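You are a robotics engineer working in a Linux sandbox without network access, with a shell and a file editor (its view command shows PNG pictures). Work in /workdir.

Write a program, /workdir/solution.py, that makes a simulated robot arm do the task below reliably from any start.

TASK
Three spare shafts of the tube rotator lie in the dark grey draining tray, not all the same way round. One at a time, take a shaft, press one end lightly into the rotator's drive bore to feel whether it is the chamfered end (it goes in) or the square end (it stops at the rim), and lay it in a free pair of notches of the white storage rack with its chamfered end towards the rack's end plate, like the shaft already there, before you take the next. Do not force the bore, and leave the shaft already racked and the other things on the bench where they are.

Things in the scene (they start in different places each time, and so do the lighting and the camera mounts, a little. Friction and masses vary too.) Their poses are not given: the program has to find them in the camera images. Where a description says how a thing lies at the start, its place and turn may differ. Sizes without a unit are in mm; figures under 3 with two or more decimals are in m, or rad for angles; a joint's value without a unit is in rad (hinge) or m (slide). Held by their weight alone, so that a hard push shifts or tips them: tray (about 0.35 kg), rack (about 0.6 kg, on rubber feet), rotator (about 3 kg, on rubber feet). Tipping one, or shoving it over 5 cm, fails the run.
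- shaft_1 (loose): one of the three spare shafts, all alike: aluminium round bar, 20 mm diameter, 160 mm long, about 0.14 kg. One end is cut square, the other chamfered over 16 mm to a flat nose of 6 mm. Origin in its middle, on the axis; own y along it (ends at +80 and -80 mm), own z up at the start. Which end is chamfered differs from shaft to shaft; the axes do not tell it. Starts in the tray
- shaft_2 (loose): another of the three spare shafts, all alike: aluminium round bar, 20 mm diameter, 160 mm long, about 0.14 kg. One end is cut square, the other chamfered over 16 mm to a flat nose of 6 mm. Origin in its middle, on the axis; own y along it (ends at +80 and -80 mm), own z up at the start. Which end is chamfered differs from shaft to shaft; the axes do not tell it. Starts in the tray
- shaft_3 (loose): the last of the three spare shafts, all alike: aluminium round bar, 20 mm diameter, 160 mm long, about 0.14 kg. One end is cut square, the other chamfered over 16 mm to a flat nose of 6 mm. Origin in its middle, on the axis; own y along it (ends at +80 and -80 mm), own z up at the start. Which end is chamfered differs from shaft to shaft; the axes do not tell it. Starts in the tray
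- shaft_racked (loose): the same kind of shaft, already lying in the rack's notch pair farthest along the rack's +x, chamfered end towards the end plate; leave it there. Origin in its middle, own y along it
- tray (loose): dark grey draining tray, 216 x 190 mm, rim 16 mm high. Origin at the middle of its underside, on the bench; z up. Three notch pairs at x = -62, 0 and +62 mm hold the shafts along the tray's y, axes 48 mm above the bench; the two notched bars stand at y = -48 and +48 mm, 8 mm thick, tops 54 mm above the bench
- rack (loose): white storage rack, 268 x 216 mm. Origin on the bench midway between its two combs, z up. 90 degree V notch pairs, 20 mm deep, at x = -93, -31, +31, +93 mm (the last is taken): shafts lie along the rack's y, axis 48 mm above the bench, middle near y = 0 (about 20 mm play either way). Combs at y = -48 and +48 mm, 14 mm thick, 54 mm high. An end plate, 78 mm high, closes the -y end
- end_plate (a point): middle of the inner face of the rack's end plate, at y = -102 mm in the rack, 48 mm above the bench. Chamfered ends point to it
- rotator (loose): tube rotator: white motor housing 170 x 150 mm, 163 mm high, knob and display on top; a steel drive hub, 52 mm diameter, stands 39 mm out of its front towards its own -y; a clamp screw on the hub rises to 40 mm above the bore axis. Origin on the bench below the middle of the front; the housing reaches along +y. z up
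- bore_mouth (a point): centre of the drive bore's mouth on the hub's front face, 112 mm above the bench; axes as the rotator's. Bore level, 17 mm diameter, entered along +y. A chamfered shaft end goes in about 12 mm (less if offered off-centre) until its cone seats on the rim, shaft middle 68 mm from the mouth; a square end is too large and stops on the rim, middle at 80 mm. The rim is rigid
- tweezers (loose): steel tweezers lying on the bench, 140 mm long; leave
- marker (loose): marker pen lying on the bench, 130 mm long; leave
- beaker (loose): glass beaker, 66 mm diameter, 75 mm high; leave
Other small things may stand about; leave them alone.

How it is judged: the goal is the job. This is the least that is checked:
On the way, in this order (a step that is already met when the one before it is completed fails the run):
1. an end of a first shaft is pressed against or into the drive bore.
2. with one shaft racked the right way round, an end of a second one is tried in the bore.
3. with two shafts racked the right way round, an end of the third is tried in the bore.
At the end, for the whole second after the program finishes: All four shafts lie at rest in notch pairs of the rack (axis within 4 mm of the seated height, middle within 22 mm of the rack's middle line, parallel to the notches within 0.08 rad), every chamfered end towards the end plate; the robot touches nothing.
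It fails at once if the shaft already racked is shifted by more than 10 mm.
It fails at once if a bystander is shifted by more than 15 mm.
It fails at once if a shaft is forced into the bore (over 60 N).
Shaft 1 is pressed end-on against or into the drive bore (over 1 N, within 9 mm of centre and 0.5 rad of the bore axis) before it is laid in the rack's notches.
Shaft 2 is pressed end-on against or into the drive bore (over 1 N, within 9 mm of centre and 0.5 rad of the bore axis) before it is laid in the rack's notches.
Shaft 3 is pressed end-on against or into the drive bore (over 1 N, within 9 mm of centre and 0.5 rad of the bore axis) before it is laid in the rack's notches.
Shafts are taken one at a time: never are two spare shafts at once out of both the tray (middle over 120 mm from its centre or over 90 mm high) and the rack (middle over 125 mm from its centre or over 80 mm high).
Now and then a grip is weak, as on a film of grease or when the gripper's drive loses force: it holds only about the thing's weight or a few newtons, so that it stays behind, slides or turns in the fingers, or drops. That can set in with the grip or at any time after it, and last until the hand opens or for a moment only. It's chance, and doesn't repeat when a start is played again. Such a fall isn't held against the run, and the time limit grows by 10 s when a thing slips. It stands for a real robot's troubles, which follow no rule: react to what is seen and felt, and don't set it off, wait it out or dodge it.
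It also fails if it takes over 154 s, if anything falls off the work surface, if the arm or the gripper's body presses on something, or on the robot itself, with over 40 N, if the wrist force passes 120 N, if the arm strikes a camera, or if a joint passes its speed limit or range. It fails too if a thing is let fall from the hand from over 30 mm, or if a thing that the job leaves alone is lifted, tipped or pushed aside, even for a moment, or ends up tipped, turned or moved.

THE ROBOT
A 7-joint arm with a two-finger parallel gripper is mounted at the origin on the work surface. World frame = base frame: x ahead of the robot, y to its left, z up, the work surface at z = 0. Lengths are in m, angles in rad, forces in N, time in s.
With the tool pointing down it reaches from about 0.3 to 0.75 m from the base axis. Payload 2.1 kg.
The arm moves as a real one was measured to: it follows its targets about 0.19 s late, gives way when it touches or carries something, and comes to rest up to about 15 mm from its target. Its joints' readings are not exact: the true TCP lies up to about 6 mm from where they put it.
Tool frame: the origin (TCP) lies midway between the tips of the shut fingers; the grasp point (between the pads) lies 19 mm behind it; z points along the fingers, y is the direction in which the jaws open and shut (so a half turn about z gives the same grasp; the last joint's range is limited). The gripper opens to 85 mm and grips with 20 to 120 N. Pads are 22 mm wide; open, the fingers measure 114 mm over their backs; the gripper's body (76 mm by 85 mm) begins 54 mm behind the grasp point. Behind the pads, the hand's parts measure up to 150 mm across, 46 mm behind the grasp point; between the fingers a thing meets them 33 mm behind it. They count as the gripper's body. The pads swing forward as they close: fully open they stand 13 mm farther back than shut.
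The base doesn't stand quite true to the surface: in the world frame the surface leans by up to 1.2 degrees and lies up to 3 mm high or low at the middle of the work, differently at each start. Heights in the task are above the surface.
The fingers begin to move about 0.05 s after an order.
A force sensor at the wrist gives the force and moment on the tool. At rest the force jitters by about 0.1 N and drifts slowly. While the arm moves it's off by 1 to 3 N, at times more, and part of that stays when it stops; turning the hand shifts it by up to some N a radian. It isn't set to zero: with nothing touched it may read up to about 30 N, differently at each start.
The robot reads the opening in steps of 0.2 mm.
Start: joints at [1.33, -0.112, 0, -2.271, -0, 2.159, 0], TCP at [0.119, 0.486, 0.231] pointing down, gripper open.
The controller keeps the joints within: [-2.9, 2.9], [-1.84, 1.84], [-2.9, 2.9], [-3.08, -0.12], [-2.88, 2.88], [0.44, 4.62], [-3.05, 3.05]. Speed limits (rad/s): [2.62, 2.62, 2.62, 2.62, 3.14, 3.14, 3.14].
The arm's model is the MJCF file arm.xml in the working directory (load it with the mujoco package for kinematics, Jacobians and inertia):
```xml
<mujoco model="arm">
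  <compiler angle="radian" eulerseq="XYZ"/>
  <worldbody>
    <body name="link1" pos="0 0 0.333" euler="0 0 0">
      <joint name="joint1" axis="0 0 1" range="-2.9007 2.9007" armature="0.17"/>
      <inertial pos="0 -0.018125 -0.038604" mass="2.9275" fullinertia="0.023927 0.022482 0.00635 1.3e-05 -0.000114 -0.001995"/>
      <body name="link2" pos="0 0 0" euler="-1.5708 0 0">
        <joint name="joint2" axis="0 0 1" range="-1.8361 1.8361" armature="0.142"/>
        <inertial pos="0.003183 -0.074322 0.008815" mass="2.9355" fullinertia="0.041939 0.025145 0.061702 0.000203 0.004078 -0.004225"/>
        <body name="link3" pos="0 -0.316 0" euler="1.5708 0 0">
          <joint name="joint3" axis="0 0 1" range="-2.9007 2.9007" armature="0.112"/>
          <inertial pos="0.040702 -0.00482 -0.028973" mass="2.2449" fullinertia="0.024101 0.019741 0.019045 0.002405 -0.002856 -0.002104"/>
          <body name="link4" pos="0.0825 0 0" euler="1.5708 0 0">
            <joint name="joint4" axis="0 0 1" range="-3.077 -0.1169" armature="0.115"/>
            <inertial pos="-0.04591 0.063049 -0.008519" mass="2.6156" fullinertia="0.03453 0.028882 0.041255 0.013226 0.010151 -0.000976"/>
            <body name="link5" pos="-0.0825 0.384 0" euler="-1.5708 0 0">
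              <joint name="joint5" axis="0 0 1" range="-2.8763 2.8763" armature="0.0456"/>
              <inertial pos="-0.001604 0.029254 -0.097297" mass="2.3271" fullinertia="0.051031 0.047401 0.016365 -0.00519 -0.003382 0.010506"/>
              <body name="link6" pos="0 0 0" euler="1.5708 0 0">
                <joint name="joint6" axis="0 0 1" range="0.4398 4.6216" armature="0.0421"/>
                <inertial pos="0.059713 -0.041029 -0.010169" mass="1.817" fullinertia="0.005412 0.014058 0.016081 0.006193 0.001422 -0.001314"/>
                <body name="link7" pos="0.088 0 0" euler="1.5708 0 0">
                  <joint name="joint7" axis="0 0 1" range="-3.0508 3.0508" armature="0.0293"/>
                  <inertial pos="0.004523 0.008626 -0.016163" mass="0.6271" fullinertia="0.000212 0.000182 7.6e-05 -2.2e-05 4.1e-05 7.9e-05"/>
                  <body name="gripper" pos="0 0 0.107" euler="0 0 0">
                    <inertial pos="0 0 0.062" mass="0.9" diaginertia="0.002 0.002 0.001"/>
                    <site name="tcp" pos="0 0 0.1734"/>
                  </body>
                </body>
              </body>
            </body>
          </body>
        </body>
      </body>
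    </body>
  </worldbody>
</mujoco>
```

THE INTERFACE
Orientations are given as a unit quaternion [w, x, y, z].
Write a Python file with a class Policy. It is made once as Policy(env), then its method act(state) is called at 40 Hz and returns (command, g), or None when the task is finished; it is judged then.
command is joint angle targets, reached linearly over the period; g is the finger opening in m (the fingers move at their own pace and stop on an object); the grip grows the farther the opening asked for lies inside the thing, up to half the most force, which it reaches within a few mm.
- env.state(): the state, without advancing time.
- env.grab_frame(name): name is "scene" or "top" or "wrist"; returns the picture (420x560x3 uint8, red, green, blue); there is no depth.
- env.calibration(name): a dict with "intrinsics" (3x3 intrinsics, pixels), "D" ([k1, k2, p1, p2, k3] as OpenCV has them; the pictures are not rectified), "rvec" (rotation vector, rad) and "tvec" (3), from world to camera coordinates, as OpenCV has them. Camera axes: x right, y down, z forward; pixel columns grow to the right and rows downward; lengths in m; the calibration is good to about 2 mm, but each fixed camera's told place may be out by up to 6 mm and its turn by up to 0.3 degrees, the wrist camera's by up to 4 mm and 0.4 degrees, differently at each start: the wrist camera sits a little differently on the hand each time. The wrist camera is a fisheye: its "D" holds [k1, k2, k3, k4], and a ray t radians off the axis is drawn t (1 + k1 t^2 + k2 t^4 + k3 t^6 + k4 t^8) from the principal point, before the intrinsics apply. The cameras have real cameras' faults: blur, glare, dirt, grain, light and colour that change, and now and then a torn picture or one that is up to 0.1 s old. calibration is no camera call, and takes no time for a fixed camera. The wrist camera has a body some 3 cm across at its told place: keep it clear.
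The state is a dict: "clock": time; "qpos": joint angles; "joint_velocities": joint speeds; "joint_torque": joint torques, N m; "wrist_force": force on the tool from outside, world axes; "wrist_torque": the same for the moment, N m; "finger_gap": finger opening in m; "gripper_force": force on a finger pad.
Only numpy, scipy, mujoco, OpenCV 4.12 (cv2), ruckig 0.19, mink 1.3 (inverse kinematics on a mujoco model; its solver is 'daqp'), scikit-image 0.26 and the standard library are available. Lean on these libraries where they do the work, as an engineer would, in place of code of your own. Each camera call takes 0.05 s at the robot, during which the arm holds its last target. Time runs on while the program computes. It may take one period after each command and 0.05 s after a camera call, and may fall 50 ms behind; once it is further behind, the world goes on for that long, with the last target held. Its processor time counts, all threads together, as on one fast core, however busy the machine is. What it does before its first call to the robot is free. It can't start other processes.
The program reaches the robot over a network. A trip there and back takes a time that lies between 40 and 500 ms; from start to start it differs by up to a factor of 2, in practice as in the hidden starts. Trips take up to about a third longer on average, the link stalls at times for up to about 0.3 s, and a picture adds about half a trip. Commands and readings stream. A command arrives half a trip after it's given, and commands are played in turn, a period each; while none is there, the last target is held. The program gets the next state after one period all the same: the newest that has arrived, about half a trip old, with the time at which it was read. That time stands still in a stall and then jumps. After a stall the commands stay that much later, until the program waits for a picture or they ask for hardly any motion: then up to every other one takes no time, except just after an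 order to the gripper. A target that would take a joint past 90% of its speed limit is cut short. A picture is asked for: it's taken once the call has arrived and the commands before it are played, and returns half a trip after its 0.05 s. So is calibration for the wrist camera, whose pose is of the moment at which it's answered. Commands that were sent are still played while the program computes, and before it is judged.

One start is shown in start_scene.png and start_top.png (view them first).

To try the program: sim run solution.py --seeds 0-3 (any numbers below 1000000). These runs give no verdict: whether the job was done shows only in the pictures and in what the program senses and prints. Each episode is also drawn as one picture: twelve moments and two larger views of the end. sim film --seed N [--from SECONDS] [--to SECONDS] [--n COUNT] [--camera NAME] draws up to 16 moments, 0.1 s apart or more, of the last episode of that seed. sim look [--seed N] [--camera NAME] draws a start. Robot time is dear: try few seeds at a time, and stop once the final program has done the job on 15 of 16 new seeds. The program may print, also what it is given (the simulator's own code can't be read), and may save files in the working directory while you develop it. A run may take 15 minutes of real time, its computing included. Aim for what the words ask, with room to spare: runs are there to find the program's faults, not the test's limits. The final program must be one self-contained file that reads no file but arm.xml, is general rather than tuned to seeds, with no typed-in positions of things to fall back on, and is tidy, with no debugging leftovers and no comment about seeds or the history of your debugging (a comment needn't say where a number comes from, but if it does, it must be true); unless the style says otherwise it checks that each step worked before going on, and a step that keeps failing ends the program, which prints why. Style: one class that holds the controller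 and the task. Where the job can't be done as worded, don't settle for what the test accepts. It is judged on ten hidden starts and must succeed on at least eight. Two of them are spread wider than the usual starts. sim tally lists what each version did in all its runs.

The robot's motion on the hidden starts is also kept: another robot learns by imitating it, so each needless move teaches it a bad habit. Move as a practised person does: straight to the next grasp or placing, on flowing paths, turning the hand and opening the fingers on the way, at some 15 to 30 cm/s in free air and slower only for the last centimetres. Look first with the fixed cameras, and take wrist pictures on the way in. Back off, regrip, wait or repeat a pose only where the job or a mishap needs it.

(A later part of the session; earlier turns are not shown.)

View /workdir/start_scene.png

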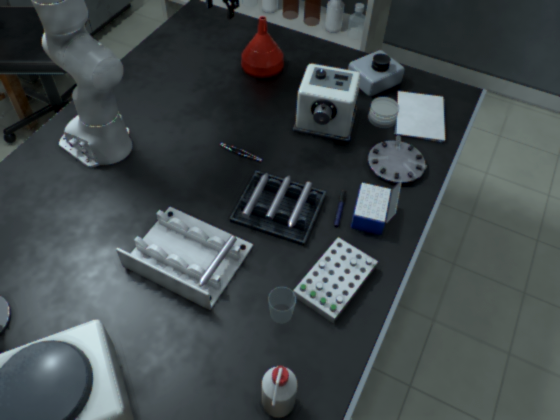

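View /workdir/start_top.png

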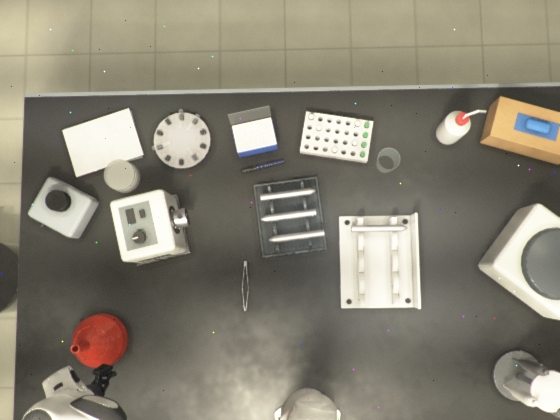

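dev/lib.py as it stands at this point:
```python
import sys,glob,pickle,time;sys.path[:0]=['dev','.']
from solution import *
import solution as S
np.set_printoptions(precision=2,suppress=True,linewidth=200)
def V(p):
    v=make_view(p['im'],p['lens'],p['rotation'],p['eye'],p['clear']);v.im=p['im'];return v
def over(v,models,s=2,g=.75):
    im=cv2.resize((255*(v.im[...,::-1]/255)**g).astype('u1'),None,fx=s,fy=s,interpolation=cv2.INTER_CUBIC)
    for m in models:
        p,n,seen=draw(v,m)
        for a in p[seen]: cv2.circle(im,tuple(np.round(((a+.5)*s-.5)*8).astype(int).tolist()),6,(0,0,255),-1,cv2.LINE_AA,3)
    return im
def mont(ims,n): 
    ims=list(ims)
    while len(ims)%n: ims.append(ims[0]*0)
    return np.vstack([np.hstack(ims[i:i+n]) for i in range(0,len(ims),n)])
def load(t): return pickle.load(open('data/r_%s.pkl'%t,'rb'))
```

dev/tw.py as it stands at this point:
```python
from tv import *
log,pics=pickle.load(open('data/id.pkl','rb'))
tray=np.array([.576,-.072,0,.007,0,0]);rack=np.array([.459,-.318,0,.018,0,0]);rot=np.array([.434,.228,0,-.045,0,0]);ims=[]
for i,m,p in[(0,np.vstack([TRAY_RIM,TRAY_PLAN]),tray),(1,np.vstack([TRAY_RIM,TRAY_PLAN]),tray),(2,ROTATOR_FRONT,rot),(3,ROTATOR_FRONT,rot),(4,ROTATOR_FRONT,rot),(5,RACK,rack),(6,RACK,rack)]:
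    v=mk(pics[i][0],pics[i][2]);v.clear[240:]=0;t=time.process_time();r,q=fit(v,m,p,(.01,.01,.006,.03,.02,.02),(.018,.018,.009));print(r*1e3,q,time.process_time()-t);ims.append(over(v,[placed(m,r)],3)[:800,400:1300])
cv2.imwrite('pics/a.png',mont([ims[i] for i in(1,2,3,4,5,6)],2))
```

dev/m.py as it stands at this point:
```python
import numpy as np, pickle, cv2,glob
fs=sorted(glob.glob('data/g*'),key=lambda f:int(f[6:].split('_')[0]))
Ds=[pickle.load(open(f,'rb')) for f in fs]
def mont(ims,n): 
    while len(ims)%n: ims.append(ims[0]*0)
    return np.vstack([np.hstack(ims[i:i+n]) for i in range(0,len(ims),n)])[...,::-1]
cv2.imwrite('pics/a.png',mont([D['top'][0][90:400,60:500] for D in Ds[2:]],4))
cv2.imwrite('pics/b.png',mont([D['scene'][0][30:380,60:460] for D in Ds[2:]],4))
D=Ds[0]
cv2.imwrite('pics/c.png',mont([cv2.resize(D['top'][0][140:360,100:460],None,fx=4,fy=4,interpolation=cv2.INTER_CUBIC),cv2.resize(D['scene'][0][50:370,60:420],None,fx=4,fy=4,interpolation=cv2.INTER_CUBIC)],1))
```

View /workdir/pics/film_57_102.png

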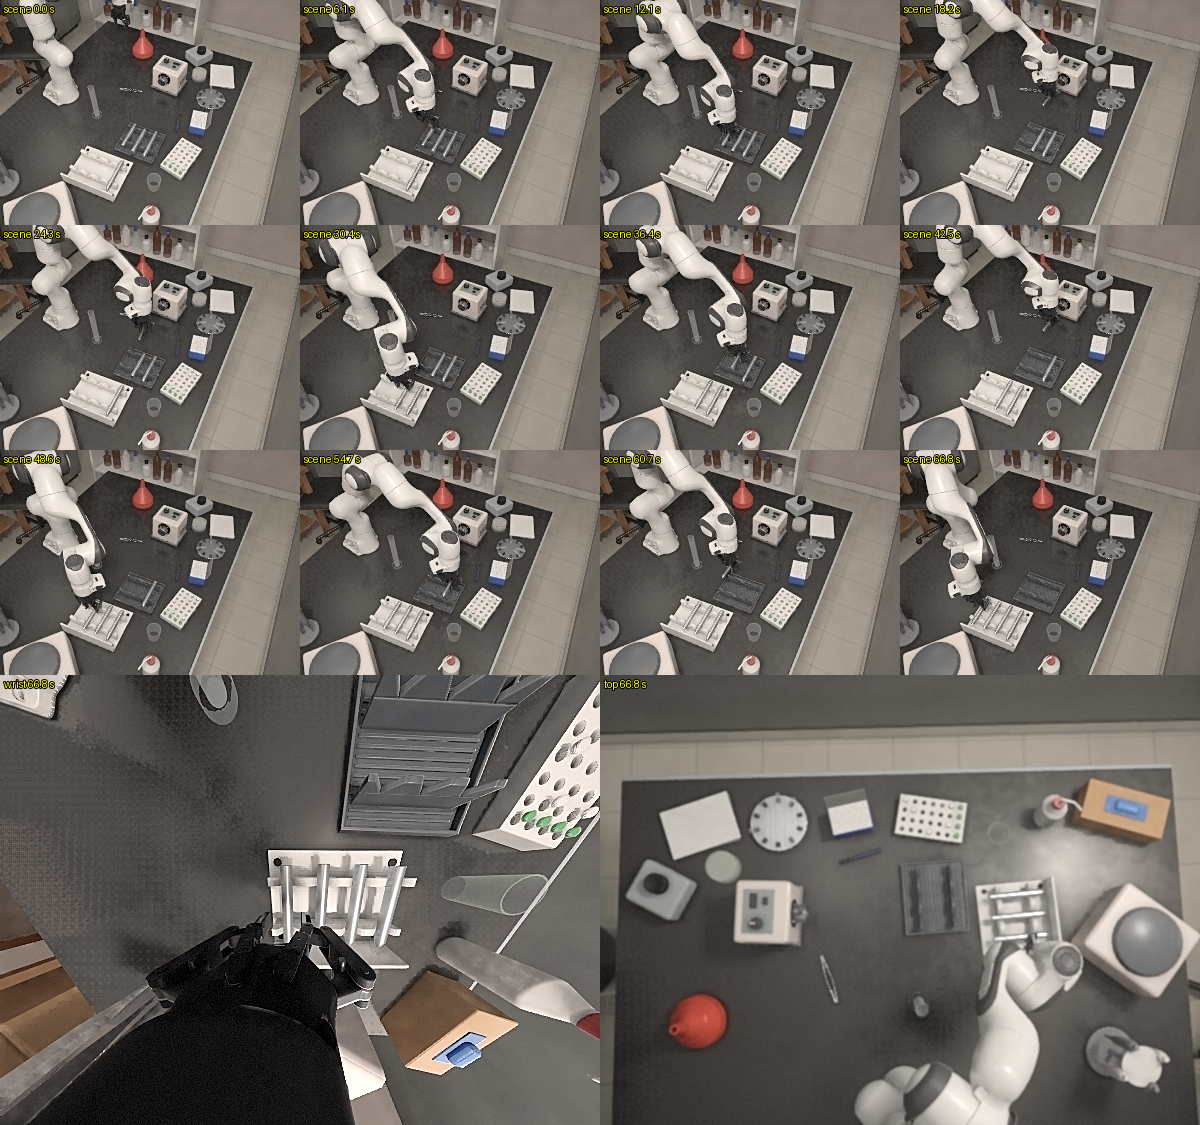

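```bash
cd /workdir && cat > dev/ends.py <<'E'
import cv2,sys,glob,numpy as np
ims=[]
for s in sys.argv[1:]:
    f=max(glob.glob(f'pics/film_*_{s}.png'),key=lambda f:int(f.split('_')[1]))
    a=cv2.imread(f)[675:,:600][110:330,150:450]
    a=cv2.resize(a,None,fx=2.6,fy=2.6,interpolation=cv2.INTER_CUBIC);cv2.putText(a,s,(5,25),0,.9,(0,255,0),2);ims.append(a)
cv2.imwrite('pics/a.png',np.vstack([np.hstack(ims[i:i+2]) for i in range(0,len(ims),2)]))
E
python dev/ends.py 100 101 102 103
```

View /workdir/pics/a.png

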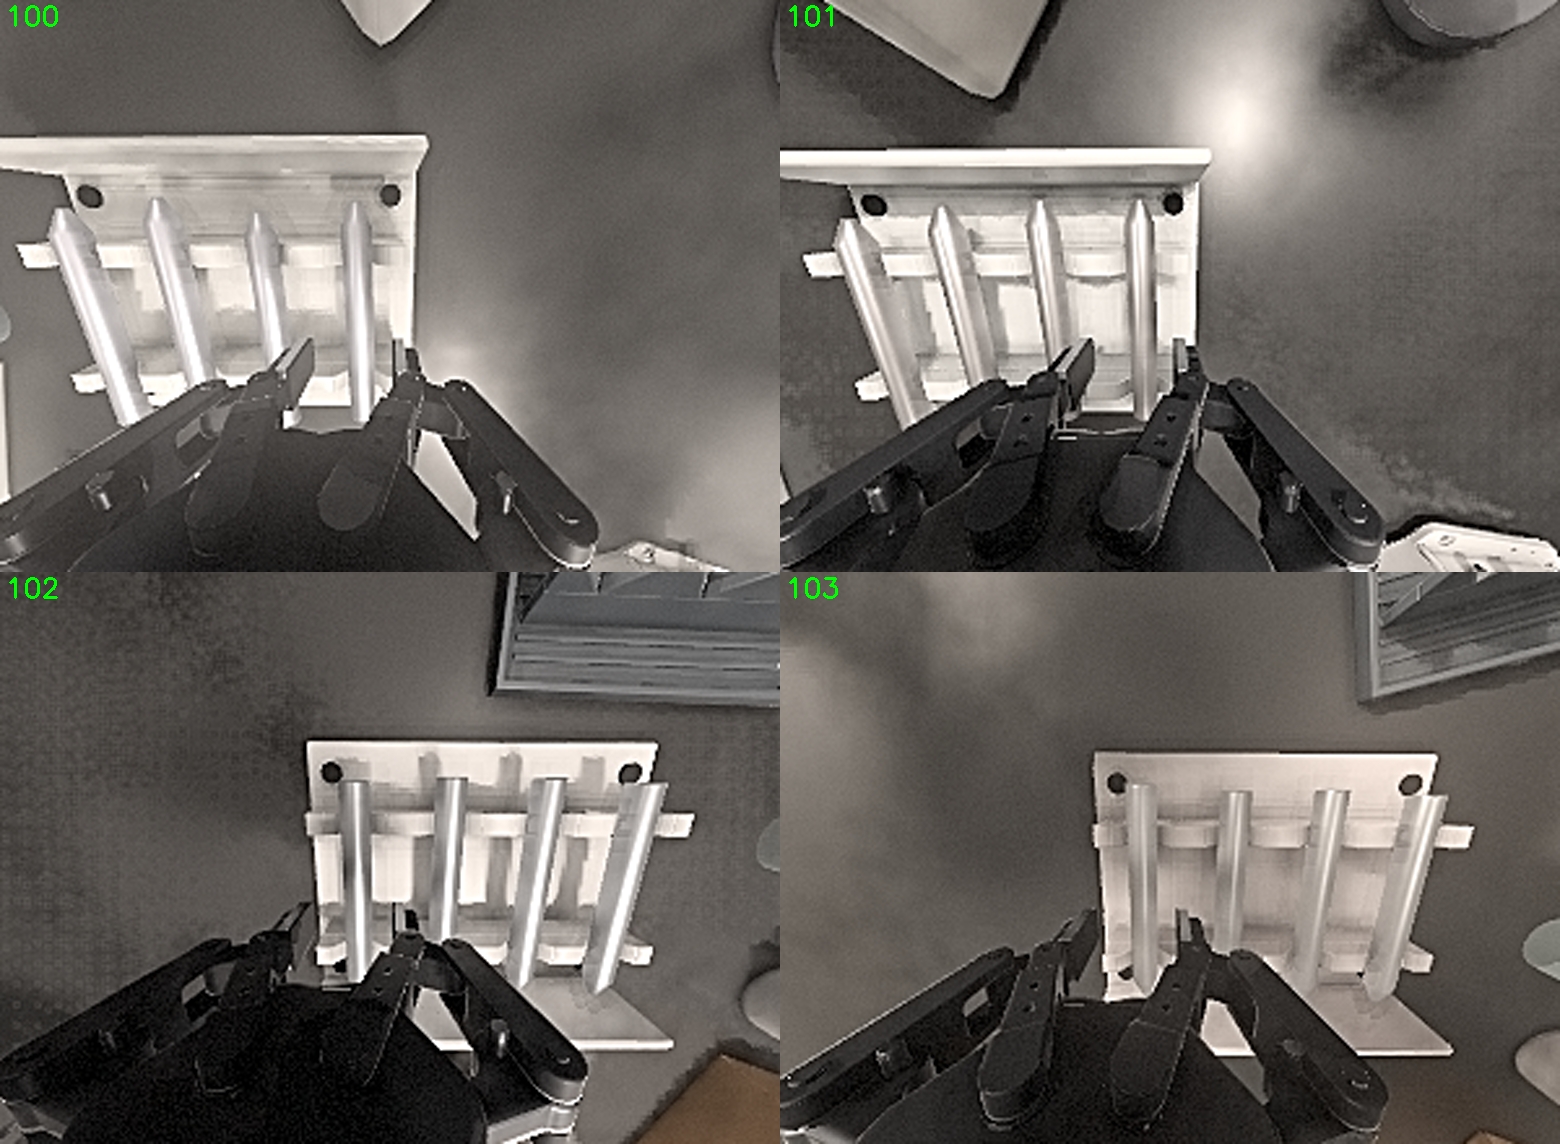

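```bash
cd /workdir && sim run solution.py --seeds 104-109 | grep -v drawn; sim tally | tail -2; python dev/ends.py 104 105 106 107 108 109
```

View /workdir/pics/a.png

```text
seed 104: ran (58.23 s, 0.45 s of it while the program computed)
  peaks (forces smoothed over 0.04 s; joint_speed as a share of its limit): {'wrist_N': 11.09, 'joint_speed': 0.63}
seed 105: ran (45.45 s, 0.42 s of it while the program computed)
  peaks (forces smoothed over 0.04 s; joint_speed as a share of its limit): {'wrist_N': 12.25, 'joint_speed': 0.71}
seed 106: ran (48.3 s, 0.38 s of it while the program computed)
  peaks (forces smoothed over 0.04 s; joint_speed as a share of its limit): {'wrist_N': 9.96, 'joint_speed': 0.67}
seed 107: ran (55.98 s, 0.43 s of it while the program computed)
  peaks (forces smoothed over 0.04 s; joint_speed as a share of its limit): {'wrist_N': 11.45, 'joint_speed': 0.69}
seed 108: ran (56.32 s, 0.35 s of it while the program computed)
  peaks (forces smoothed over 0.04 s; joint_speed as a share of its limit): {'wrist_N': 9.88, 'joint_speed': 0.64}
seed 109: ran (53.01 s, 0.41 s of it while the program computed)
  peaks (forces smoothed over 0.04 s; joint_speed as a share of its limit): {'wrist_N': 10.94, 'joint_speed': 0.66}
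6 run
version 10, dev/rundrop.py: 8 runs, on seeds 30-37; peak wrist force 32 N, highest fall 79 mm, largest shift of a thing to be left alone 6 mm
version 11, solution.py as it stands: 10 runs, on seeds 100-109; peak wrist force 12 N, highest fall 0 mm, largest shift of a thing to be left alone 9 mm
```

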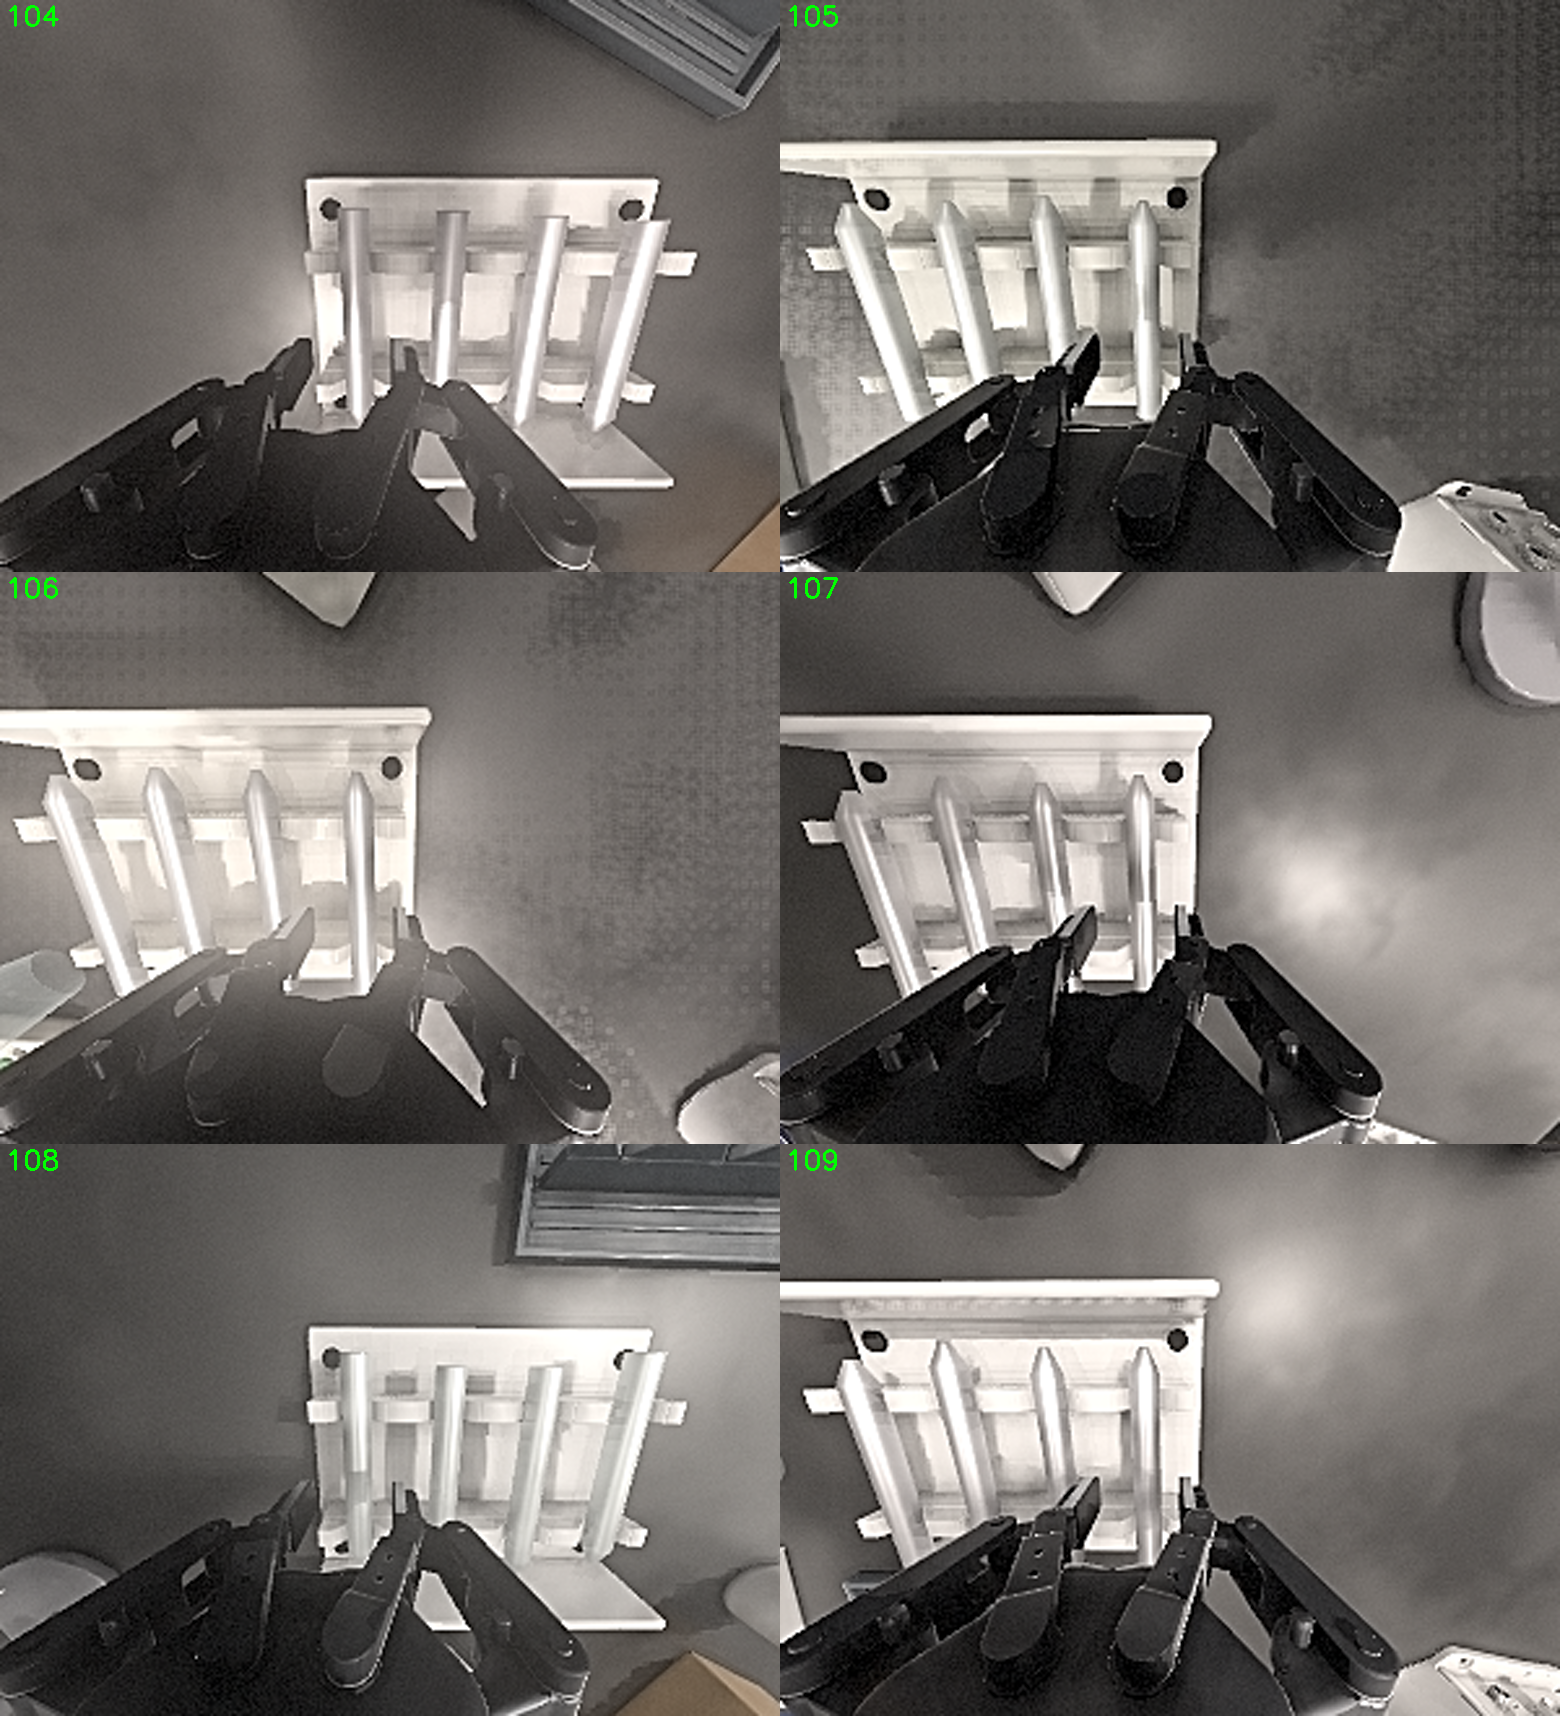

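```bash
cd /workdir && cat > dev/moved.py <<'E'
import cv2,sys,subprocess,numpy as np
ims=[]
for s in sys.argv[1:]:
    f=subprocess.run(f'sim film --seed {s} --camera top --n 2',shell=True,capture_output=True,text=True).stdout.split()[-1]
    a=np.log(cv2.imread(f,0).astype('f4')+10);a=a-cv2.GaussianBlur(a,(0,0),4);l,r=a[:,:600],a[:,600:]
    d=np.clip(110+350*np.dstack([r,r,l]),0,255).astype('u1')
    d=cv2.resize(d[110:370,100:520],None,fx=1.9,fy=1.9,interpolation=cv2.INTER_CUBIC);cv2.putText(d,s,(5,25),0,.9,(0,255,0),2);ims.append(d)
cv2.imwrite('pics/b.png',np.vstack([np.hstack(ims[i:i+2]) for i in range(0,len(ims),2)]))
E
python dev/moved.py 100 101 102 103 104 105; cp pics/b.png pics/c.png; python dev/moved.py 106 107 108 109
```

View /workdir/pics/c.png

View /workdir/pics/b.png

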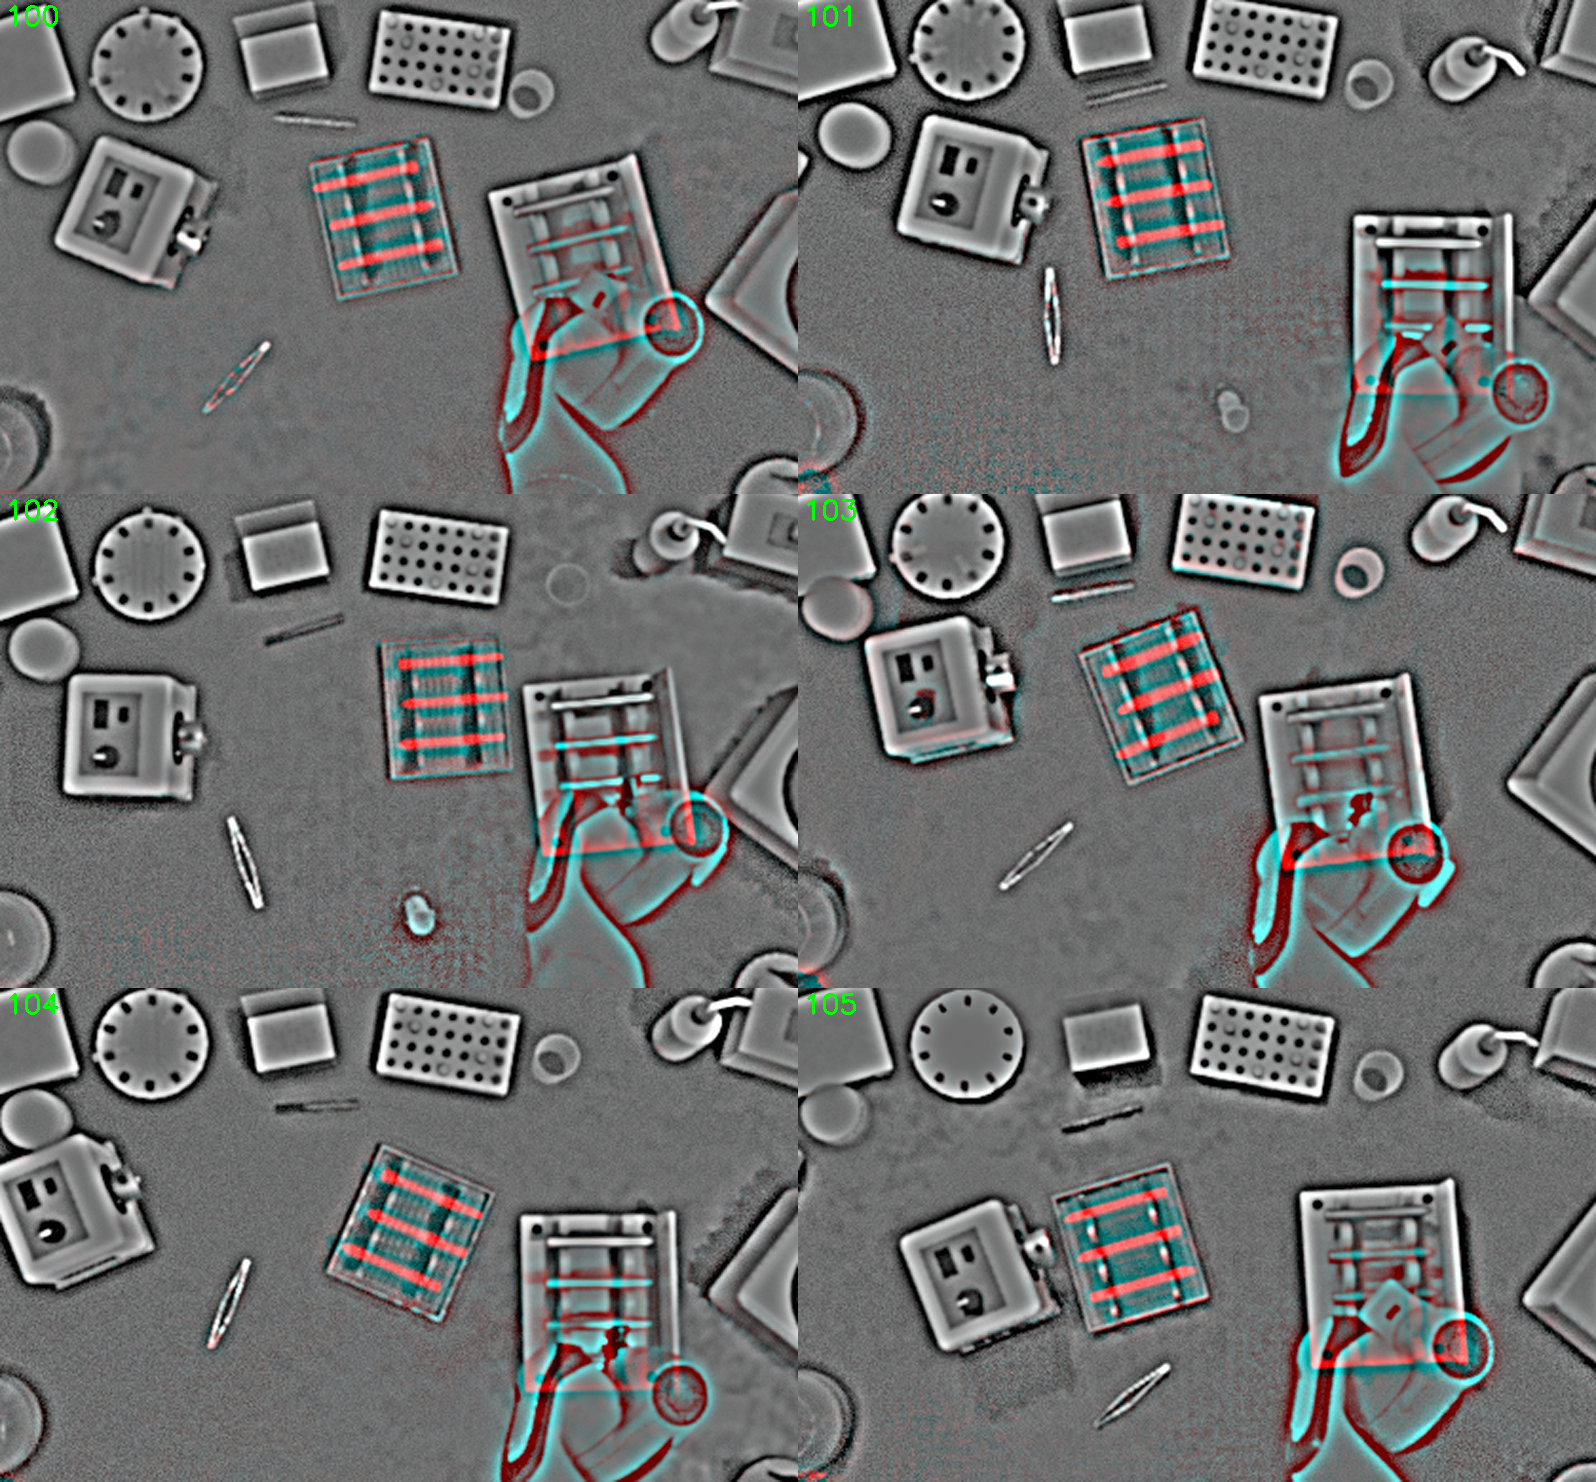

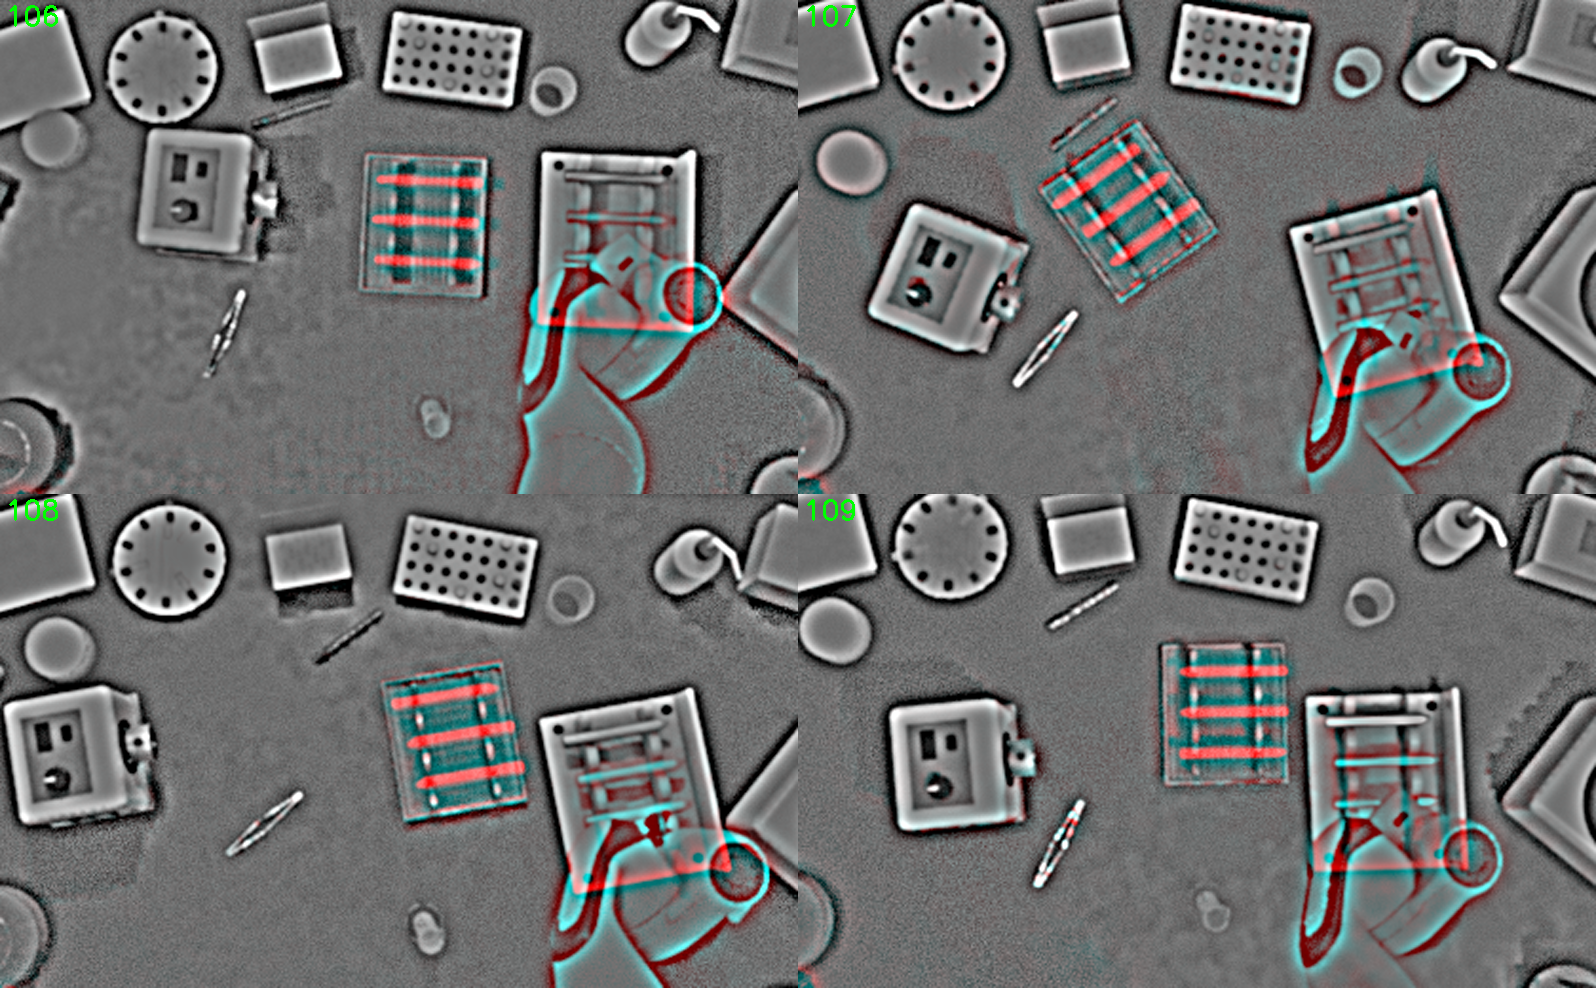

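```bash
cd /workdir && cat > dev/creep.py <<'E'
from lib import *
import subprocess,os
p0=load('421_34')['pics'][0]
def frames(s,a,b):
    f=subprocess.run(f'sim film --seed {s} --camera top --n 2 --from {a} --to {b}',shell=True,capture_output=True,text=True).stdout.split()[-1]
    im=cv2.imread(f)[...,::-1];os.remove(f)
    return [V(dict(p0,im=cv2.resize(np.ascontiguousarray(im[:,k*600:k*600+600]),(560,420),interpolation=cv2.INTER_AREA))) for k in (0,1)]
T=plan_spectra(tray_shafts(TRAY_NOTCHES),np.pi)
for a in sys.argv[1:]:
    s,e=a.split(':');e=float(e)
    vs=frames(s,0,e-34.5)+frames(s,e-18.5,e-.1)
    t,q=locate(vs[:1],T,SEAT_HEIGHT,FULL_TRAY,(0,));out=[]
    for v in vs:
        t,q=fit(v,TRAY_RIM,t,(.01,.01,0,.05,0,0),(.006,.006,0),.001);out.append((t,q))
    t0=out[0][0];R=turn(t0)*np.sign(np.cos(t0[3]))
    print(s,'yaw %.2f'%wrap(t0[3],np.pi),' '.join('%s q%.2f'%((1e3*R.T@(t-t0)[:3])[:2].round(1),q) for t,q in out[1:]))
E
python dev/creep.py 100:50.8 101:53.6 102:66.7 103:48 104:58.2 105:45.4 106:48.3 107:55.9 108:56.3 109:53
```

```text
100 yaw 0.22 [-1.8 -0.7] q0.35 [-2.6 -0.5] q0.35 [-4.2 -0.1] q0.35
101 yaw 0.20 [ 9.4 -0.2] q0.16 [11.1  0. ] q0.15 [10.9 -0.2] q0.14
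102 yaw 0.09 [-9.8  0.1] q0.13 [-17.5  -0.3] q0.17 [-17.5  -0.3] q0.17
103 yaw 0.39 [-0.8 -0.6] q0.20 [-1.7 -0.6] q0.22 [-2.6 -0.4] q0.18
104 yaw -0.39 [-1.9  0.8] q0.23 [-0.1  0.5] q0.22 [-0.8  0.3] q0.31
105 yaw 0.29 [1.9 0.7] q0.17 [ 2.6 -0.2] q0.16 [ 1.5 -0.2] q0.19
106 yaw -0.03 [-1.5  0. ] q0.16 [-1.4 -0.6] q0.26 [-2.5 -0.5] q0.26
107 yaw 0.64 [-1.6 -0.3] q0.13 [-6.1 -0.1] q0.15 [-8.4 -0.5] q0.21
108 yaw 0.20 [-2.   0.6] q0.20 [-2.7  0. ] q0.20 [-4.3  0.2] q0.20
109 yaw 0.04 [-8.4  0.6] q0.13 [-0.3  0.6] q0.23 [-0.3  0.6] q0.16
```

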